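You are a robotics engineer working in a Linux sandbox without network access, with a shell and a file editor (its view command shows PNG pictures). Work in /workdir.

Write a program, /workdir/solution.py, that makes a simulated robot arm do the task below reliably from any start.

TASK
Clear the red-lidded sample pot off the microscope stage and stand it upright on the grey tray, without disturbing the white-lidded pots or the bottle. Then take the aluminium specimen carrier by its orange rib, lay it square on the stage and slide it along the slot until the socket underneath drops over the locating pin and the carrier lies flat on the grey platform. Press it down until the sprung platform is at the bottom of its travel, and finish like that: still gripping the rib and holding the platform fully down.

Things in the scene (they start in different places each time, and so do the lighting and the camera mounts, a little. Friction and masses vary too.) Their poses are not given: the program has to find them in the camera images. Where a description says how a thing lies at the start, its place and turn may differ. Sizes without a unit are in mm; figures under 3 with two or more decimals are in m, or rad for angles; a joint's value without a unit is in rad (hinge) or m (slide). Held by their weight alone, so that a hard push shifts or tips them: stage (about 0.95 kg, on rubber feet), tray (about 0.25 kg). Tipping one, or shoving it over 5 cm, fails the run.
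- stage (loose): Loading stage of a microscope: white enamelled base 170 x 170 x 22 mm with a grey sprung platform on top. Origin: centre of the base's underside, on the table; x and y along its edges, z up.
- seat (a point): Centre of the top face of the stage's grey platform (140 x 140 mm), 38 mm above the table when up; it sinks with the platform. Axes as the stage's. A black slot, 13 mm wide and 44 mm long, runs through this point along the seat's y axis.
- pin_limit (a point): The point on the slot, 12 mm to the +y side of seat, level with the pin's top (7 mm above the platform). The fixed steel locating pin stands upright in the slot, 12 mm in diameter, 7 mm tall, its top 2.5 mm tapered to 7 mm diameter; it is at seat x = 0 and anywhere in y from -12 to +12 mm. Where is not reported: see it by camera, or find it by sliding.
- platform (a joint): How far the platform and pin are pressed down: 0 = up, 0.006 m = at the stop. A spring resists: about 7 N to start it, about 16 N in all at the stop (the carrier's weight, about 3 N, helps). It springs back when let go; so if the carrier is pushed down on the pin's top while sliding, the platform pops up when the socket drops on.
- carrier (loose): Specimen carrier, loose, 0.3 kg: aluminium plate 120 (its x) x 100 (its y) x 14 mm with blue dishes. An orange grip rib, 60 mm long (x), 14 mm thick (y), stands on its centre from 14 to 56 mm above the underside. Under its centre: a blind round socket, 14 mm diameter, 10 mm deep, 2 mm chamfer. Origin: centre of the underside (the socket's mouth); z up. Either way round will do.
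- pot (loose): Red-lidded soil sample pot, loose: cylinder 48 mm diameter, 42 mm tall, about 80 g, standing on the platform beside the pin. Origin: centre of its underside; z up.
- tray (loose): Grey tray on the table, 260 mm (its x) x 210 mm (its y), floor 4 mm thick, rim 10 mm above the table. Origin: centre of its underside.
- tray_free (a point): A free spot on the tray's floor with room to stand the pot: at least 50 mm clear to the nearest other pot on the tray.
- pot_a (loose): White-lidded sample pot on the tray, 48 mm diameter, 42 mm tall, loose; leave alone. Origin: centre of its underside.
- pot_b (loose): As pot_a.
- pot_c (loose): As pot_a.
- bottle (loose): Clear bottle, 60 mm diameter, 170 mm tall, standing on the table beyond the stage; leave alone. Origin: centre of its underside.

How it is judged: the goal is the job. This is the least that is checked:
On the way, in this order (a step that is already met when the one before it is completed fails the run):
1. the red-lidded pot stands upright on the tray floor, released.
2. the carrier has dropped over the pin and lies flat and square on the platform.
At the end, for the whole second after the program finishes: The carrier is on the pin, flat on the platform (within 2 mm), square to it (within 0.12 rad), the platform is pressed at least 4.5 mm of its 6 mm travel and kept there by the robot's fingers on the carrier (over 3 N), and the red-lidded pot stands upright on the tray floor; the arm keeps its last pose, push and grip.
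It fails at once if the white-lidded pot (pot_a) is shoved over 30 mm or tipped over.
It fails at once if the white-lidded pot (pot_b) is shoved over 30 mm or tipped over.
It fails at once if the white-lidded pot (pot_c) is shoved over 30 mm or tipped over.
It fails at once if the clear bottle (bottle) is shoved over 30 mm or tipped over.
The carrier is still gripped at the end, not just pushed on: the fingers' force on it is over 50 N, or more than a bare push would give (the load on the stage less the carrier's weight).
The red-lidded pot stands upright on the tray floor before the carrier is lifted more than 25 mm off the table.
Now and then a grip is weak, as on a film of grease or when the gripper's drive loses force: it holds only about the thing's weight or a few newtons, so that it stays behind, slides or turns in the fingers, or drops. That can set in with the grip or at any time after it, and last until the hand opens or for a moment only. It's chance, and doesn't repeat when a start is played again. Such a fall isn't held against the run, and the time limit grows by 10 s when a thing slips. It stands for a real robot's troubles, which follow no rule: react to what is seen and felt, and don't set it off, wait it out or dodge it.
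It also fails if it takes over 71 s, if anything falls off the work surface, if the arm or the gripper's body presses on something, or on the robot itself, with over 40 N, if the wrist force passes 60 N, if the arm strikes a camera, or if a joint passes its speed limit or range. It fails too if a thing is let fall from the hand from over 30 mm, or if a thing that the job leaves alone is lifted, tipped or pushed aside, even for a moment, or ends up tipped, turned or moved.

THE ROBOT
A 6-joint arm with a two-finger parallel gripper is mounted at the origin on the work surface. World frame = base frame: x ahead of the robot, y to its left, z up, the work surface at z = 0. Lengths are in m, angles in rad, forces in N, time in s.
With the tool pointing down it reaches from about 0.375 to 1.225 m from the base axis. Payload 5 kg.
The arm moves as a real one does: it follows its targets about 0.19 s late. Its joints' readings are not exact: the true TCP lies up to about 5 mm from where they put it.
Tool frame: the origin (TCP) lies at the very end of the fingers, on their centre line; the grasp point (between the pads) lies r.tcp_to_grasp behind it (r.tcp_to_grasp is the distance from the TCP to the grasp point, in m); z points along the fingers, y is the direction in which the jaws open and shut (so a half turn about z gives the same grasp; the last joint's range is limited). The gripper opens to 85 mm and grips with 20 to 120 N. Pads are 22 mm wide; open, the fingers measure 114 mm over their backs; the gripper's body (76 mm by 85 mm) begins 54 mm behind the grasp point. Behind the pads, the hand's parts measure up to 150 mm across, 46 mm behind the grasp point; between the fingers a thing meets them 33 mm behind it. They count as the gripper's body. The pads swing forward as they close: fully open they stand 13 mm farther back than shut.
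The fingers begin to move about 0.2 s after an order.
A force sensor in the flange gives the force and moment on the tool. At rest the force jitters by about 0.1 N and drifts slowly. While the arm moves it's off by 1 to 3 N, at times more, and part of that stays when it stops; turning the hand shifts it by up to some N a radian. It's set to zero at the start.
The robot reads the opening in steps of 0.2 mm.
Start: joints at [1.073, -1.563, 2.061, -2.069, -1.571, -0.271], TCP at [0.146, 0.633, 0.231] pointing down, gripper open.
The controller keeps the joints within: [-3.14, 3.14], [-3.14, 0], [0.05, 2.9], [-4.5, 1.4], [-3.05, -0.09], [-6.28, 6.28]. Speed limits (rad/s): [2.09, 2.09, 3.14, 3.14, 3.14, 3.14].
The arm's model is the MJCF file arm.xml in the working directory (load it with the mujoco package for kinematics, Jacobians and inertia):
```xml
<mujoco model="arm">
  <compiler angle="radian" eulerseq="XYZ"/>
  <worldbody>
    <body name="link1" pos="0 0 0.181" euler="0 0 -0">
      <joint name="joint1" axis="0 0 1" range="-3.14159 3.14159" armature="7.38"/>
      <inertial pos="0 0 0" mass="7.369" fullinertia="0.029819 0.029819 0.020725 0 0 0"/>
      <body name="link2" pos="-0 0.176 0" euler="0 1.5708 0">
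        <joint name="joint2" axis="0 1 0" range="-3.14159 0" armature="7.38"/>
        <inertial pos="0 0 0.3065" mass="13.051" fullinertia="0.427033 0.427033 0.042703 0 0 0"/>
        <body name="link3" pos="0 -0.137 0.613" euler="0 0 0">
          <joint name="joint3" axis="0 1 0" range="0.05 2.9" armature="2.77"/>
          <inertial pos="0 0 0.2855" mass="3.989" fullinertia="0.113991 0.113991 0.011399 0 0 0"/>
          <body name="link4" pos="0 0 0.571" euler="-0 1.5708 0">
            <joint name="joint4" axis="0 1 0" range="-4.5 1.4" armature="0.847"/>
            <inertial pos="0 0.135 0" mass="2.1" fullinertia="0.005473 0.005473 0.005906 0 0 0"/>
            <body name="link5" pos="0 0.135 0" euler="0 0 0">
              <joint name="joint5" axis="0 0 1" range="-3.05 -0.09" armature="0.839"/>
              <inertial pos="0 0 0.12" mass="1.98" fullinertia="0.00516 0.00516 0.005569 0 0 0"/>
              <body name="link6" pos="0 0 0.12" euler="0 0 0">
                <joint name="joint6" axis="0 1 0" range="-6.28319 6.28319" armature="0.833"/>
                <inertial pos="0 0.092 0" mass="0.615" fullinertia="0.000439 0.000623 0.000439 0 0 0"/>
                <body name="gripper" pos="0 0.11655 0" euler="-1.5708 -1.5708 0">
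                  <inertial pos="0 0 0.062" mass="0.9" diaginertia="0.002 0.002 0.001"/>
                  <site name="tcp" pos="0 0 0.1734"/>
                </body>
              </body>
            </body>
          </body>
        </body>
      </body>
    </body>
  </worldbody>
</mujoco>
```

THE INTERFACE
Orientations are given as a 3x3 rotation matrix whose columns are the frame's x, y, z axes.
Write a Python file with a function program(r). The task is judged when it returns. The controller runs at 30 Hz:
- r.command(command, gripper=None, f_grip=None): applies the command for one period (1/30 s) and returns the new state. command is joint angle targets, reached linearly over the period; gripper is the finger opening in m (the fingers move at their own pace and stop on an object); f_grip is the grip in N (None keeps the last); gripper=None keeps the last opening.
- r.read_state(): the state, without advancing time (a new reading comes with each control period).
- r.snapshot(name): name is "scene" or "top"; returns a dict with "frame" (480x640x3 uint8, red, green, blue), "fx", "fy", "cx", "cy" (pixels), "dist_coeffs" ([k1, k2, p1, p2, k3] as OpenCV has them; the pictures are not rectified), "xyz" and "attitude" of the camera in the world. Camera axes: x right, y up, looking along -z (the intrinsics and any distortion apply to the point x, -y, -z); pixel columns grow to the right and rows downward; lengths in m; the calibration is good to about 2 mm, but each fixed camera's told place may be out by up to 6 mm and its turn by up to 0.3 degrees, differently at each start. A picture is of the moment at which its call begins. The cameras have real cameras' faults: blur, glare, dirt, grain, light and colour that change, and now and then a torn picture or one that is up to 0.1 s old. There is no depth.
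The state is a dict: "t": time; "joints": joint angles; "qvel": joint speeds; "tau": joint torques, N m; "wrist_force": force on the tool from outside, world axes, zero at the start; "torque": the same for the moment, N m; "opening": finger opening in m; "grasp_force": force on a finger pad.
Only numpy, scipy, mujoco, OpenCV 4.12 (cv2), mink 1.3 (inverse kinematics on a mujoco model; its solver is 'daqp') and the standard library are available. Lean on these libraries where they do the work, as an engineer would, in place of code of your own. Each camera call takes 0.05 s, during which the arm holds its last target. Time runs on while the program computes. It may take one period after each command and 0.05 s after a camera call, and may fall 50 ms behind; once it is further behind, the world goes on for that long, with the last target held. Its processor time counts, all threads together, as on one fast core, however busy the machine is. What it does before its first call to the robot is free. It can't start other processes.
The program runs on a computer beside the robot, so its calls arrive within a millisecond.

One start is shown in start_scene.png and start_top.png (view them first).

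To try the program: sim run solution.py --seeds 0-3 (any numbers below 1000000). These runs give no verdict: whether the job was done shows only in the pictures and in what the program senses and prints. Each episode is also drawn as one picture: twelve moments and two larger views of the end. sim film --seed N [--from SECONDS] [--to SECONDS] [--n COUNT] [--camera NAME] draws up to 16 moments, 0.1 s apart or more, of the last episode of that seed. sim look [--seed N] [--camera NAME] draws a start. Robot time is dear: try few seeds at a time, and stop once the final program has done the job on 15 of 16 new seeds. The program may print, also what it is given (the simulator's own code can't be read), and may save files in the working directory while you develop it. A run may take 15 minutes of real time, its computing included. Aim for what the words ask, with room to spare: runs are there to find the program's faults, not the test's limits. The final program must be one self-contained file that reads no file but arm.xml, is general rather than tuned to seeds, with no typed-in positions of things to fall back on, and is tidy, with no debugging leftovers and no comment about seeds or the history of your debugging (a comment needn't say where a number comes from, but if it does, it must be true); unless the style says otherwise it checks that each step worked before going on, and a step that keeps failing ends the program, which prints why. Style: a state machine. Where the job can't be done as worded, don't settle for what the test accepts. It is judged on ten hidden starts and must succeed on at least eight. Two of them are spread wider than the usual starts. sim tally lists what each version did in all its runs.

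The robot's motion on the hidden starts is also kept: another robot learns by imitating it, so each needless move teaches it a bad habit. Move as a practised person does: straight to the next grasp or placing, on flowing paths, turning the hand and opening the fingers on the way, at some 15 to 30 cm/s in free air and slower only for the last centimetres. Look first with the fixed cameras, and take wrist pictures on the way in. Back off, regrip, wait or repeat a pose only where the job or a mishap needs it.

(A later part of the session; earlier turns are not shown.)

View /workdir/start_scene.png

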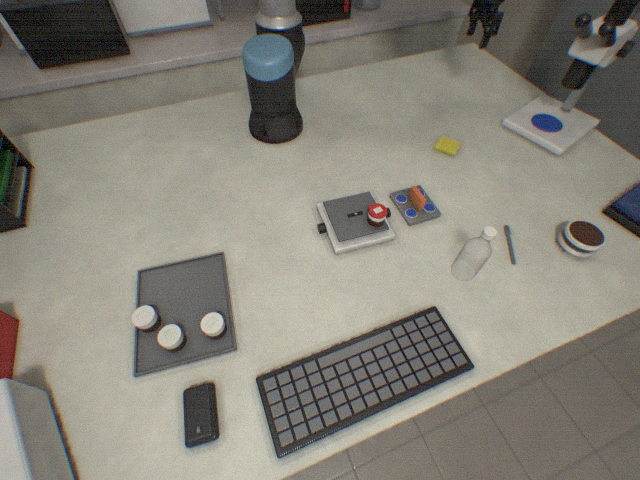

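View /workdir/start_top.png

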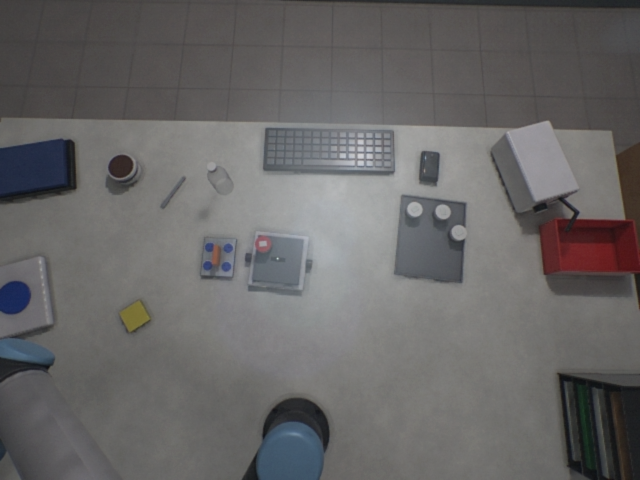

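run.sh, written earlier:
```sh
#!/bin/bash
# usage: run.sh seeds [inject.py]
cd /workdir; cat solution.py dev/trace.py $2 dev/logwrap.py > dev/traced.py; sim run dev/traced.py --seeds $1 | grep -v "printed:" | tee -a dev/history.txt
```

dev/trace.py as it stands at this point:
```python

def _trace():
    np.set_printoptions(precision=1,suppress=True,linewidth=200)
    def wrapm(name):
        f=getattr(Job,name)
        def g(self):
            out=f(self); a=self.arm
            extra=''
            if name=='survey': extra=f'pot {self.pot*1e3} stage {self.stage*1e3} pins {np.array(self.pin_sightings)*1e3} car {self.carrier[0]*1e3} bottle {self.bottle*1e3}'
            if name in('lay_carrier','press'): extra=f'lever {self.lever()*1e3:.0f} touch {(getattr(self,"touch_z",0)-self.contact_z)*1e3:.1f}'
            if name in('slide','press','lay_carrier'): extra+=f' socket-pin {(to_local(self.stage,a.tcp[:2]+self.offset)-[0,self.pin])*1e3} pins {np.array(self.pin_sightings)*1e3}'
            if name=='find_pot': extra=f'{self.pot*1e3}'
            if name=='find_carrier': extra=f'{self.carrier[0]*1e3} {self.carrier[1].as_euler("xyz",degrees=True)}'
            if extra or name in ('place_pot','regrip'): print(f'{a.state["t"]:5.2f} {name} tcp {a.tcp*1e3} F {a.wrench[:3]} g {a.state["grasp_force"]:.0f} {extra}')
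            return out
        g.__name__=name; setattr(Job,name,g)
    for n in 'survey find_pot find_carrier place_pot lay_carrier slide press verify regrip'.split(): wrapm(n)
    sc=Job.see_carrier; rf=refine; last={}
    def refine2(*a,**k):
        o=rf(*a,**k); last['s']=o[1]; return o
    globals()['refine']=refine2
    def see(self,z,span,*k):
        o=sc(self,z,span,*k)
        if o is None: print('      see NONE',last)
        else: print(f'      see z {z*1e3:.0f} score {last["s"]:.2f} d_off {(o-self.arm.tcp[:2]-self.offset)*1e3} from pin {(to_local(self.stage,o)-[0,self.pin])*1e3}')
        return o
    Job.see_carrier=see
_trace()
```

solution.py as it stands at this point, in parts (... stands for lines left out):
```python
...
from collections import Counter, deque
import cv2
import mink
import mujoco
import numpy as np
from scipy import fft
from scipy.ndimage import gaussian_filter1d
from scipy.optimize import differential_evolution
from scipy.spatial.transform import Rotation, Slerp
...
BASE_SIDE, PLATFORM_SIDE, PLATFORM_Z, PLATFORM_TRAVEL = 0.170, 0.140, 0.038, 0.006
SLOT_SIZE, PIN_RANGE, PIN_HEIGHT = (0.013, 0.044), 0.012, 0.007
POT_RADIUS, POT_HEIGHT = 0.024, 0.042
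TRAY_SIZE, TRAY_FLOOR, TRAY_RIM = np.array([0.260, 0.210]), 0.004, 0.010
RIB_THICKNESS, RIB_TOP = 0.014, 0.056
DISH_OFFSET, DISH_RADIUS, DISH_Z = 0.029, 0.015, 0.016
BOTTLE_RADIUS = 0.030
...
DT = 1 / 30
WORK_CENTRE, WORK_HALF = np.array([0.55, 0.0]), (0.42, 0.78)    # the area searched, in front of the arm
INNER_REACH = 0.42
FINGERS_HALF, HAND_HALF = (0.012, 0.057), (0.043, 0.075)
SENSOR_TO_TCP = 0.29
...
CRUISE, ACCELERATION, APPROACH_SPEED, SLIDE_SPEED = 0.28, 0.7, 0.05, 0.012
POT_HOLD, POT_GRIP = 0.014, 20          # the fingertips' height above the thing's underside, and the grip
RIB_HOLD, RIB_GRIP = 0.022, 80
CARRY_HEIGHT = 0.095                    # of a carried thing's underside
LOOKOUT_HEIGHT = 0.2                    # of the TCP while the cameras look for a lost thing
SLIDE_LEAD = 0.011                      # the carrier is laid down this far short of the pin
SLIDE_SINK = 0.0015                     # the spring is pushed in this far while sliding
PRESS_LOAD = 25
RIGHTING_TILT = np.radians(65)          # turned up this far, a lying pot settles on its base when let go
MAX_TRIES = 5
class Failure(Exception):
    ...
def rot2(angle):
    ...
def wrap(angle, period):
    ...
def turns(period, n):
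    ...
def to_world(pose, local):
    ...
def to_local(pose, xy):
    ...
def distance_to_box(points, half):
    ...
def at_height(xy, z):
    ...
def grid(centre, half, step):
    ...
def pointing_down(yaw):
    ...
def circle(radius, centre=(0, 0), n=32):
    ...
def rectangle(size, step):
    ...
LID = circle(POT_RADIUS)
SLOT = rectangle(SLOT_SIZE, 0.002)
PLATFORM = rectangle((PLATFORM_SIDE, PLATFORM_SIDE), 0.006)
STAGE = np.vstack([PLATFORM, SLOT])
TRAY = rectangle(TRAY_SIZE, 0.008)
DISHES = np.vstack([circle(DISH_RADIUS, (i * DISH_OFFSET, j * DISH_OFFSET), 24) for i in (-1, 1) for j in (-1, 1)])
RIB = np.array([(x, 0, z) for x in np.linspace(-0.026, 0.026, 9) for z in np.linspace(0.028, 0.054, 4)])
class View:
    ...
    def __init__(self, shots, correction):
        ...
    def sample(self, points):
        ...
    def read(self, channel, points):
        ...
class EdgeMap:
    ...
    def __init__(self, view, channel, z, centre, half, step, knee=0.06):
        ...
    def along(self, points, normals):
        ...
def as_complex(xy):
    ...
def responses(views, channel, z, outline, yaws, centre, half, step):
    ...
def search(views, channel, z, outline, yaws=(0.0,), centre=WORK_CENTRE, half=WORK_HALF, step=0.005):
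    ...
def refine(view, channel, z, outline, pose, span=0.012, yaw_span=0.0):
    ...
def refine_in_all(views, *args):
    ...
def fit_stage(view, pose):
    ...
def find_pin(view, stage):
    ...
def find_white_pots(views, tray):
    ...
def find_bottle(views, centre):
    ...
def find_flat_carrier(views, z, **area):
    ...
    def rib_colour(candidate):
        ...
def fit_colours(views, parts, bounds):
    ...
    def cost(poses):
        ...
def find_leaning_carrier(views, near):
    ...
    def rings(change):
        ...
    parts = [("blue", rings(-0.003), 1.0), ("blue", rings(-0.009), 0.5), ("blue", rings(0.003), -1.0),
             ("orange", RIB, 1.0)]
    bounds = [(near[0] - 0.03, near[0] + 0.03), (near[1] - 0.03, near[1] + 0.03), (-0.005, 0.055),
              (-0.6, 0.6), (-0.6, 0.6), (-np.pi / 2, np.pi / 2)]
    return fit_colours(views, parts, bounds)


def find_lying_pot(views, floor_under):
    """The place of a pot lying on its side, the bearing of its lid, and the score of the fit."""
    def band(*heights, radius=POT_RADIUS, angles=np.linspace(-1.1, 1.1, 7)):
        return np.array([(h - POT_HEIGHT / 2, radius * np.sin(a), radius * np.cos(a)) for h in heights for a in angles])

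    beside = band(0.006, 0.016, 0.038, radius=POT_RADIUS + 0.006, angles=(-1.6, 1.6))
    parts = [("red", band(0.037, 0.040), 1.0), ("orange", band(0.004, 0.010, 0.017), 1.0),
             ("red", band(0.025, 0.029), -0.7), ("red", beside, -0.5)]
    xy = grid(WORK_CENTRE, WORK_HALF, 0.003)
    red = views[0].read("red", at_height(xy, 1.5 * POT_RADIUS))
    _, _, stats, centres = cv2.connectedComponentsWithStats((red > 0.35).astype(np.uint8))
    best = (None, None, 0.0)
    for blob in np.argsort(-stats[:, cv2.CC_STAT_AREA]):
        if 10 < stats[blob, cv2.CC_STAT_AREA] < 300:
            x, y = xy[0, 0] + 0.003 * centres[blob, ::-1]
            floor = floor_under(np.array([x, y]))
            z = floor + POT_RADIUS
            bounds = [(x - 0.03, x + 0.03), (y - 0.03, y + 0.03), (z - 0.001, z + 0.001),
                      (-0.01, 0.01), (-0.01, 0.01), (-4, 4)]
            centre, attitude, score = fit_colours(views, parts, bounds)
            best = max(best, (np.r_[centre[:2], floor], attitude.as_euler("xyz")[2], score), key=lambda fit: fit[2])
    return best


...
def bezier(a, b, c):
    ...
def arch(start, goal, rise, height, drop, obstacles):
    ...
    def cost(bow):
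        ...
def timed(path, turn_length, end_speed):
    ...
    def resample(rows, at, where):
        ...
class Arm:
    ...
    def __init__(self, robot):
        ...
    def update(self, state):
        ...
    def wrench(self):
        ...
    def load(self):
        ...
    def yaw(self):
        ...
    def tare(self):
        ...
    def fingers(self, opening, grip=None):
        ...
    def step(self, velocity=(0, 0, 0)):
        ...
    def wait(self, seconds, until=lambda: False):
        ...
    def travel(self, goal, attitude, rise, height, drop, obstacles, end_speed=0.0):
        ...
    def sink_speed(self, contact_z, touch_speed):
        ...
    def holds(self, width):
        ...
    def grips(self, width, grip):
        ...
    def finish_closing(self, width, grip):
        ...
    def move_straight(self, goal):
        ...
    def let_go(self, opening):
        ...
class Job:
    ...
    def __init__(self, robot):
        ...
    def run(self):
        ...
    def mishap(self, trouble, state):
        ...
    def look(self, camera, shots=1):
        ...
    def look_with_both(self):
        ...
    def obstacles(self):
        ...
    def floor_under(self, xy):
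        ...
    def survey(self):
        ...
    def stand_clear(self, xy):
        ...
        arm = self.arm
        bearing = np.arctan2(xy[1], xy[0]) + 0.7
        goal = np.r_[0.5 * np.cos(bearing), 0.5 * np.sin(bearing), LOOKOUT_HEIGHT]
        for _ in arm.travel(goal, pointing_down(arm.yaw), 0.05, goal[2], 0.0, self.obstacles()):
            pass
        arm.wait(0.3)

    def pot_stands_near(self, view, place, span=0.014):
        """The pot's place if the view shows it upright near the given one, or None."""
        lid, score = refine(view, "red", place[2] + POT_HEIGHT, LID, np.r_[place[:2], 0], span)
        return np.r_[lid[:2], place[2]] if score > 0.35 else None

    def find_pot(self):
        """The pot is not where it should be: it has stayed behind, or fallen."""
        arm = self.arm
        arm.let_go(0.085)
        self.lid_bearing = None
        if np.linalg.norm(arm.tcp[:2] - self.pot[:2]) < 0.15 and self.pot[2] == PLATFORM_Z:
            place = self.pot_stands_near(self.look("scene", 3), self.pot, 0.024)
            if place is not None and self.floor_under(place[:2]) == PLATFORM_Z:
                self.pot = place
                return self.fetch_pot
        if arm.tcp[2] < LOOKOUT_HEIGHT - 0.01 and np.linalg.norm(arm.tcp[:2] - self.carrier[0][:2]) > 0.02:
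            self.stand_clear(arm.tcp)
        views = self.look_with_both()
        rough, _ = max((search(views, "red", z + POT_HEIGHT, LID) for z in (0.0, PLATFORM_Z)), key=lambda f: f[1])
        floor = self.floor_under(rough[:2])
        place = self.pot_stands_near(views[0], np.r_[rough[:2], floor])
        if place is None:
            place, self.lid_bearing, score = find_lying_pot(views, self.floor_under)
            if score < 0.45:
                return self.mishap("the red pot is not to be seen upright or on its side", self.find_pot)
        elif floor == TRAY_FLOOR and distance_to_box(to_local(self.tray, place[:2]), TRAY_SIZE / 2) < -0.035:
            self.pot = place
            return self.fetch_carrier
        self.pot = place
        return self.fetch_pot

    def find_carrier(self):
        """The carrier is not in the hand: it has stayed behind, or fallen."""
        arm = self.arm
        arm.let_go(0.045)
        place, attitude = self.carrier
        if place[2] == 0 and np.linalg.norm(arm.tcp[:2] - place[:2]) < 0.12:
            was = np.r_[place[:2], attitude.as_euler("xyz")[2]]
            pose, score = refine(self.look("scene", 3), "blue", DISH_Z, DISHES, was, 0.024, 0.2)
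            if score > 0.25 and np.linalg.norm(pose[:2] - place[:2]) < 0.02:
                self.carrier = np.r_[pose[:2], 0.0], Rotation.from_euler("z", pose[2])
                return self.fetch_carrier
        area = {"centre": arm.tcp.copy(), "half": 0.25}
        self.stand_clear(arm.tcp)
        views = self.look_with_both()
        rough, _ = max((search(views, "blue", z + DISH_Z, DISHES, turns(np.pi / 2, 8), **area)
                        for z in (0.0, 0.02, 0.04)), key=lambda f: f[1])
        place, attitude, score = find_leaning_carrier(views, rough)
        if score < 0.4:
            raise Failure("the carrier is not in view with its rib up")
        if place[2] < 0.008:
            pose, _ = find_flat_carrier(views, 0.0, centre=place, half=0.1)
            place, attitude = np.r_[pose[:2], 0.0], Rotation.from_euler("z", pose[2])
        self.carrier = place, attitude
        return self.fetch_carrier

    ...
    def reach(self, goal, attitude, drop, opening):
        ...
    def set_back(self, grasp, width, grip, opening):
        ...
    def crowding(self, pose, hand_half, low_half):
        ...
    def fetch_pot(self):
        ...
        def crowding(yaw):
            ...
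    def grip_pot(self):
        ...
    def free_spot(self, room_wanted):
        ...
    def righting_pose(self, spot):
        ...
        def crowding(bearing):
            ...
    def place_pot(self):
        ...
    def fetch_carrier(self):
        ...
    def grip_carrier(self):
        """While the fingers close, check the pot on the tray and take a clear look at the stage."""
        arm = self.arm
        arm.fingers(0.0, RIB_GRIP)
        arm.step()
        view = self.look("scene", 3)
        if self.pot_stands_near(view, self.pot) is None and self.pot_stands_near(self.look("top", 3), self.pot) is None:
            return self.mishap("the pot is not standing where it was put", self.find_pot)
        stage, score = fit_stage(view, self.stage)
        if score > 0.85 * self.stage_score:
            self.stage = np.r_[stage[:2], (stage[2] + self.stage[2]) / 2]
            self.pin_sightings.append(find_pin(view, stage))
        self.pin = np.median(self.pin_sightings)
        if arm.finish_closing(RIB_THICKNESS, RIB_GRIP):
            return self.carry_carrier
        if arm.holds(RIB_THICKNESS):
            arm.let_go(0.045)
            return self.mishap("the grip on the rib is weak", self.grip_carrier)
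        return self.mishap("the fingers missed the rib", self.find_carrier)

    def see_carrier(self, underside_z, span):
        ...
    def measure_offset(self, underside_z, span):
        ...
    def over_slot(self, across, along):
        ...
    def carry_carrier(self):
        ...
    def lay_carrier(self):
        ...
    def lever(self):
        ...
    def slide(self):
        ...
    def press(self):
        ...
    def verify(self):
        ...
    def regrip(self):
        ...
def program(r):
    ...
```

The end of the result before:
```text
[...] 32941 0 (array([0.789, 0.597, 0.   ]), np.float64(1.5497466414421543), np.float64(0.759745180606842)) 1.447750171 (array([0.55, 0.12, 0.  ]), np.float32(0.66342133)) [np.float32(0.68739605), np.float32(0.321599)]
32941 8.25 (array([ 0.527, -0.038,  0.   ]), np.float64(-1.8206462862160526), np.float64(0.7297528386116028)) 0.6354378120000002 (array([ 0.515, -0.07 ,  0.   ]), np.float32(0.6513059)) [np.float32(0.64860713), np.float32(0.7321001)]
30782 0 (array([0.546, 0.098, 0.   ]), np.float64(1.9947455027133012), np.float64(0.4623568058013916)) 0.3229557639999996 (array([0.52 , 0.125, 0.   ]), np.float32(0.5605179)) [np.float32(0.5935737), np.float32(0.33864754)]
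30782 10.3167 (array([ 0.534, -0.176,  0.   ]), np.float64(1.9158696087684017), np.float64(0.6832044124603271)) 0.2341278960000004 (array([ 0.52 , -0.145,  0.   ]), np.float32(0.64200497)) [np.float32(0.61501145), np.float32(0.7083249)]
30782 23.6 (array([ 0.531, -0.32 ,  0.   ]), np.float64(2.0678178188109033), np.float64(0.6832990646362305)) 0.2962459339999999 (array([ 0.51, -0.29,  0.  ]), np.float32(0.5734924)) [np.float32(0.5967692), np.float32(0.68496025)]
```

```bash
cd /workdir; python - <<'E'
s=open('solution.py').read()
def rep(a,b):
    global s
    assert s.count(a)==1,(s.count(a),a)
    s=s.replace(a,b)
def between(a,b,new):
    global s
    i=s.index(a); j=s.index(b,i); s=s[:i]+new+s[j:]
rep("def find_lying_pot(views, floor_under):","def find_lying_pot(views, floor_under, centre, half):")
rep("xy = grid(WORK_CENTRE, WORK_HALF, 0.003)","xy = grid(centre, half, 0.003)")
rep('''            centre, attitude, score = fit_colours(views, parts, bounds)
            best = max(best, (np.r_[centre[:2], floor]''','''            middle, attitude, score = fit_colours(views, parts, bounds)
            best = max(best, (np.r_[middle[:2], floor]''')
rep("for blob in np.argsort(-stats[:, cv2.CC_STAT_AREA]):\n        if 10 < stats[blob, cv2.CC_STAT_AREA] < 300:\n            x, y = xy[0, 0] + 0.003 * centres[blob, ::-1]",
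    "for cells, (column, row) in zip(stats[:, cv2.CC_STAT_AREA], centres):\n        if 10 < cells < 300:\n            x, y = xy[0, 0] + 0.003 * np.array([row, column])")
rep('''def find_lying_pot(''','''def find_upright_pot(views, near):
    """The place of the red pot if it stands upright near the given one, or None.

    The top view decides: seen from the side, the lid of a lying pot can look like that of an upright one.
    """
    lids, scores = zip(*(refine(view, "red", near[2] + POT_HEIGHT, LID, np.r_[near[:2], 0], 0.016) for view in views))
    agree = np.linalg.norm(lids[0] - lids[1]) < 0.008 and scores[1] > 0.45
    if scores[0] < (0.2 if agree else 0.42):
        return None
    return np.r_[(np.mean(lids, axis=0) if agree else lids[0])[:2], near[2]]


def find_lying_pot(''')
between("    def pot_stands_near(","    def find_carrier(",'''    def find_pot(self):
        """The pot is not where it should be: it has stayed behind, or fallen."""
        arm = self.arm
        arm.let_go(0.085)
        self.lid_bearing = None
        if self.pot[2] == PLATFORM_Z and np.linalg.norm(arm.tcp[:2] - self.pot[:2]) < 0.12:
            lid, score = refine(self.look("scene", 3), "red", PLATFORM_Z + POT_HEIGHT, LID, self.pot, 0.024)
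            if score > 0.45 and self.floor_under(lid[:2]) == PLATFORM_Z:
                self.pot[:2] = lid[:2]
                return self.fetch_pot
        if arm.tcp[2] < LOOKOUT_HEIGHT - 0.01 and np.linalg.norm(arm.tcp[:2] - self.carrier[0][:2]) > 0.02:
            self.stand_clear(arm.tcp)
        views = self.look_with_both()
        area = {"centre": (self.pot[:2] + self.tray[:2]) / 2, "half": 0.33}
        rough, _ = max((search(views, "red", z + POT_HEIGHT, LID, **area) for z in (0.0, PLATFORM_Z)),
                       key=lambda found: found[1])
        place = find_upright_pot(views, np.r_[rough[:2], self.floor_under(rough[:2])])
        if place is None:
            place, self.lid_bearing, score = find_lying_pot(views, self.floor_under, **area)
            if score < 0.55:
                return self.mishap("the red pot is not to be seen, upright or on its side", self.find_pot)
        self.pot = place
        on_tray = distance_to_box(to_local(self.tray, place[:2]), TRAY_SIZE / 2) < -0.035
        return self.fetch_carrier if on_tray and self.lid_bearing is None else self.fetch_pot

''')
between('        view = self.look("scene", 3)\n        if self.pot_stands_near','        stage, score = fit_stage(view','''        view = self.look("scene", 3)
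        if all(find_upright_pot([self.look("top", shots), view], self.pot) is None for shots in (1, 3)):
            return self.mishap("the pot is not standing where it was put", self.find_pot)
''')
rep("key=lambda f: f[1])","key=lambda found: found[1])")
open('solution.py','w').write(s)
E
sed -i "s/extra=f'{self.pot\*1e3}'/extra=f'{self.pot*1e3} lid {self.lid_bearing}'/" dev/trace.py
(cat dev/inj1.py; echo "PLANS={'29426':{'pot':-.02},'33427':{'pot':-.025,'pin':.011},'30442':{'pot':-.015,'x':.008}}") > dev/inj.py; dev/run.sh 7,10,11 dev/inj.py
```

```text
seed 7: ran (37.31 s, 0.46 s of it while the program computed)
  peaks (forces smoothed over 0.04 s; joint_speed as a share of its limit): {'wrist_N': 23.18, 'joint_speed': 0.61}
     0.00 survey tcp [146.2 633.4 231.3] F [0. 0. 0.] g 0 pot [581.    5.3  38. ] stage [ 585.4  -44.6 -135.3] pins [9. 8.] car [426.4 205.3   0. ] bottle [761.9 184.4]
       INJECT at [525.3 -58.1 107.4]
    5.9 s: the pot slipped out of the hand
     5.91 place_pot tcp [ 478.3 -114.5  109.1] F [-0.8  0.1  0.2] g 0 
     8.74 find_pot tcp [465.7 181.6 200. ] F [-0.3 -0.6 -0.2] g 0 [430. -92.   0.] lid 1.6352461383949164
    15.46 place_pot tcp [ 331.3 -275.4   18.4] F [0.6 0.3 0.3] g 0 
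    18.19 find_pot tcp [499.8   2.9 200. ] F [ 0.1  0.  -0.1] g 0 [ 337.5 -271.     4. ] lid 1.6679608631120786
    25.16 place_pot tcp [ 344.2 -259.9   32.1] F [ 0.4 -0.   1.1] g 0 
    29.9 s: the grip on the rib gave way
          see z 68 score 0.50 d_off [-1.3  0.2] from pin [-2.1 11.7]
    33.17 lay_carrier tcp [589.3 -25.9  66.5] F [-1.6  0.8  8.8] g 79 lever 2 touch 0.6 socket-pin [ 0.1 11. ] pins [9. 8. 8. 8.]
          see z 44 score 0.50 d_off [-0.4  0.2] from pin [-0.4 11.1]
    34.09 slide tcp [588.8 -34.2  66.4] F [ 0.6 -6.2  2.8] g 78  socket-pin [0.3 2.8] pins [9. 8. 8. 8.]
    35.92 press tcp [589.2 -36.8  54.6] F [-5.2  1.3 24.6] g 81 lever 7 touch 0.6 socket-pin [1.1 0.3] pins [9. 8. 8. 8.]
          see z 32 score 0.50 d_off [0.2 0. ] from pin [1.3 0.3]
    Done: the pot is on the tray and the carrier is held down on the pin.
    saved 29426
seed 10: ran (29.05 s, 0.2 s of it while the program computed)
  peaks (forces smoothed over 0.04 s; joint_speed as a share of its limit): {'wrist_N': 27.26, 'joint_speed': 0.53}
     0.00 survey tcp [146.2 633.4 231.3] F [0. 0. 0.] g 0 pot [544.6 107.6  38. ] stage [ 532.3   64.1 -171.2] pins [-4.5  0. ] car [517.9 379.8   0. ] bottle [797.1 198. ]
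    5.4 s: the grip on the pot gave way
     5.37 place_pot tcp [544.6 107.6  52.8] F [ 0.1 -0.1 -0. ] g 0 
       INJECT at [529.8  34.2 106.4]
    6.9 s: the pot slipped out of the hand
     6.90 place_pot tcp [514.8 -37.1 108.9] F [-0.4 -0.   0.5] g 0 
     9.77 find_pot tcp [430.5 253.9 200. ] F [ 0.1 -0.4  0.3] g 0 [504.6 -41.    0. ] lid None
    13.8 s: the grip on the pot gave way
    13.80 place_pot tcp [504.6 -41.   14.8] F [-0.  -0.2 -0. ] g 0 
    17.20 place_pot tcp [ 460.6 -289.6   18.5] F [-0.5  0.6  1. ] g 0 
          see z 68 score 0.29 d_off [-3.6  3.3] from pin [-4.4 14.5]
    24.08 lay_carrier tcp [539.4  83.1  66. ] F [-2.2  0.7  8.7] g 79 lever 14 touch 0.2 socket-pin [ 0.1 11. ] pins [-4.5  0.  -0.5]
          see z 44 score 0.29 d_off [0. 0.] from pin [ 0.1 11. ]
    25.90 slide tcp [536.4  64.3  65.9] F [-0.  -2.7  2.3] g 78  socket-pin [ 0.3 -8. ] pins [-4.5  0.  -0.5]
    27.67 press tcp [536.1  62.1  54.3] F [-9.9 -0.3 26.7] g 82 lever 13 touch 0.2 socket-pin [  0.4 -10.2] pins [-4.5  0.  -0.5]
          see z 32 score 0.29 d_off [ 0.2 -0.4] from pin [  0.7 -10.6]
    Done: the pot is on the tray and the carrier is held down on the pin.
    saved 33427
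seed 11: stopped at 81.00 s: out of time (81.0 s, 0.07 s of it while the program computed)
  peaks (forces smoothed over 0.04 s; joint_speed as a share of its limit): {'wrist_N': 24.41, 'joint_speed': 0.48}
     0.00 survey tcp [146.2 633.4 231.3] F [0. 0. 0.] g 0 pot [552.3 -29.6  38. ] stage [ 562.6  -82.6 -234.3] pins [9. 8.] car [369.3 371.4   0. ] bottle [706.  240.4]
       INJECT at [519.  -96.3 106.4]
    5.6 s: the pot slipped out of the hand
     5.64 place_pot tcp [ 485.9 -161.1  108.9] F [-0.1  1.1 -0.7] g 0 
     8.51 find_pot tcp [479.8 140.1 200. ] F [-0.2 -0.1 -0.8] g 0 [ 475.4 -175.7    0. ] lid None
    14.28 place_pot tcp [ 376.  -373.9   18.5] F [0.3 0.9 1.1] g 0 
          see z 68 score 0.55 d_off [ 1.8 -3.1] from pin [1.7 9. ]
    22.12 lay_carrier tcp [573.5 -60.9  66.4] F [-1.3  0.5  8.7] g 79 lever 12 touch 0.6 socket-pin [ 0.1 10.9] pins [9.  8.  7.5]
          see z 44 score 0.54 d_off [-1.1  0.2] from pin [-1.  10.9]
    33.5 s: the socket did not drop over the pin
    33.54 slide tcp [569.1 -66.4  66.1] F [-2.6 -4.5  4. ] g 79  socket-pin [-4.1  4.6] pins [9.  8.  7.5]
    34.31 regrip tcp [569.9 -64.2  67.2] F [-1.5 -2.2  6.5] g 80 
    34.44 lay_carrier tcp [569.9 -64.2  66.8] F [-1.9 -2.   7.2] g 80 lever 16 touch 0.2 socket-pin [-3.8  6.9] pins [9.  8.  7.5]
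          see z 44 score 0.56 d_off [ 2.4 -0.9] from pin [-1.2  6.6]
    43.12 slide tcp [561.8 -92.5  66.1] F [ 5.1 -0.9  4. ] g 57  socket-pin [ -2.7 -22.8] pins [9.  8.  7.5]
    44.76 press tcp [561.9 -91.7  54.9] F [-5.9  2.  26.1] g 82 lever 4 touch 0.2 socket-pin [ -2.7 -22. ] pins [9.  8.  7.5]
          see z 32 score 0.51 d_off [-2.9  1.3] from pin [ -5.8 -21.4]
    44.8 s: the carrier is not down over the pin
    46.34 regrip tcp [561.2 -91.3  67. ] F [-0.6 -0.7  4.5] g 80 
    46.58 lay_carrier tcp [561.2 -91.3  66.2] F [-1.3  0.1  7.4] g 80 lever 4 touch -0.0 socket-pin [ -3.4 -21.8] pins [9.  8.  7.5]
          see z 44 score 0.59 d_off [1.8 0.4] from pin [ -1.8 -21. ]
    57.5 s: the socket did not drop over the pin
    57.52 slide tcp [559.4 -90.4  65.7] F [1.3 7.1 8.8] g 80  socket-pin [ -3.8 -20.5] pins [9.  8.  7.5]
    58.42 regrip tcp [558.7 -92.7  67.1] F [0.2 2.8 6.7] g 80 
    58.56 lay_carrier tcp [558.8 -92.7  66.7] F [-0.2  2.5  7.3] g 80 lever 13 touch 0.1 socket-pin [ -3.9 -22.9] pins [9.  8.  7.5]
          see z 44 score 0.58 d_off [ 0.  -0.2] from pin [ -3.8 -23.1]
    66.91 slide tcp [572.4 -65.5  65.9] F [ 2.5 -4.5  3.8] g 81  socket-pin [3.2 6.5] pins [9.  8.  7.5]
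    68.21 press tcp [571.6 -65.4  59.5] F [-5.6  1.5 27.3] g 84 lever 3 touch 0.1 socket-pin [2.4 6.4] pins [9.  8.  7.5]
          see z 32 score 0.58 d_off [-3.3  0.7] from pin [-1.   6.3]
    68.3 s: the carrier is not down over the pin
    69.72 regrip tcp [570.8 -65.1  67.1] F [-1.5 -0.9  5.9] g 80 
    69.86 lay_carrier tcp [570.8 -65.1  66.7] F [-1.3 -1.   7.3] g 80 lever 2 touch 0.1 socket-pin [1.6 6.5] pins [9.  8.  7.5]
          see z 44 score 0.61 d_off [ 0.7 -0.4] from pin [2.3 6.3]
    80.9 s: the socket did not drop over the pin
    80.91 slide tcp [564.7 -65.6  66. ] F [-1.8 -7.   8.6] g 80  socket-pin [-3.5  4.4] pins [9.  8.  7.5]
    saved 30442
seed 7 drawn, picture: /workdir/pics/film_27_7.png
seed 10 drawn, picture: /workdir/pics/film_27_10.png
seed 11 drawn, picture: /workdir/pics/film_27_11.png
3 run
```

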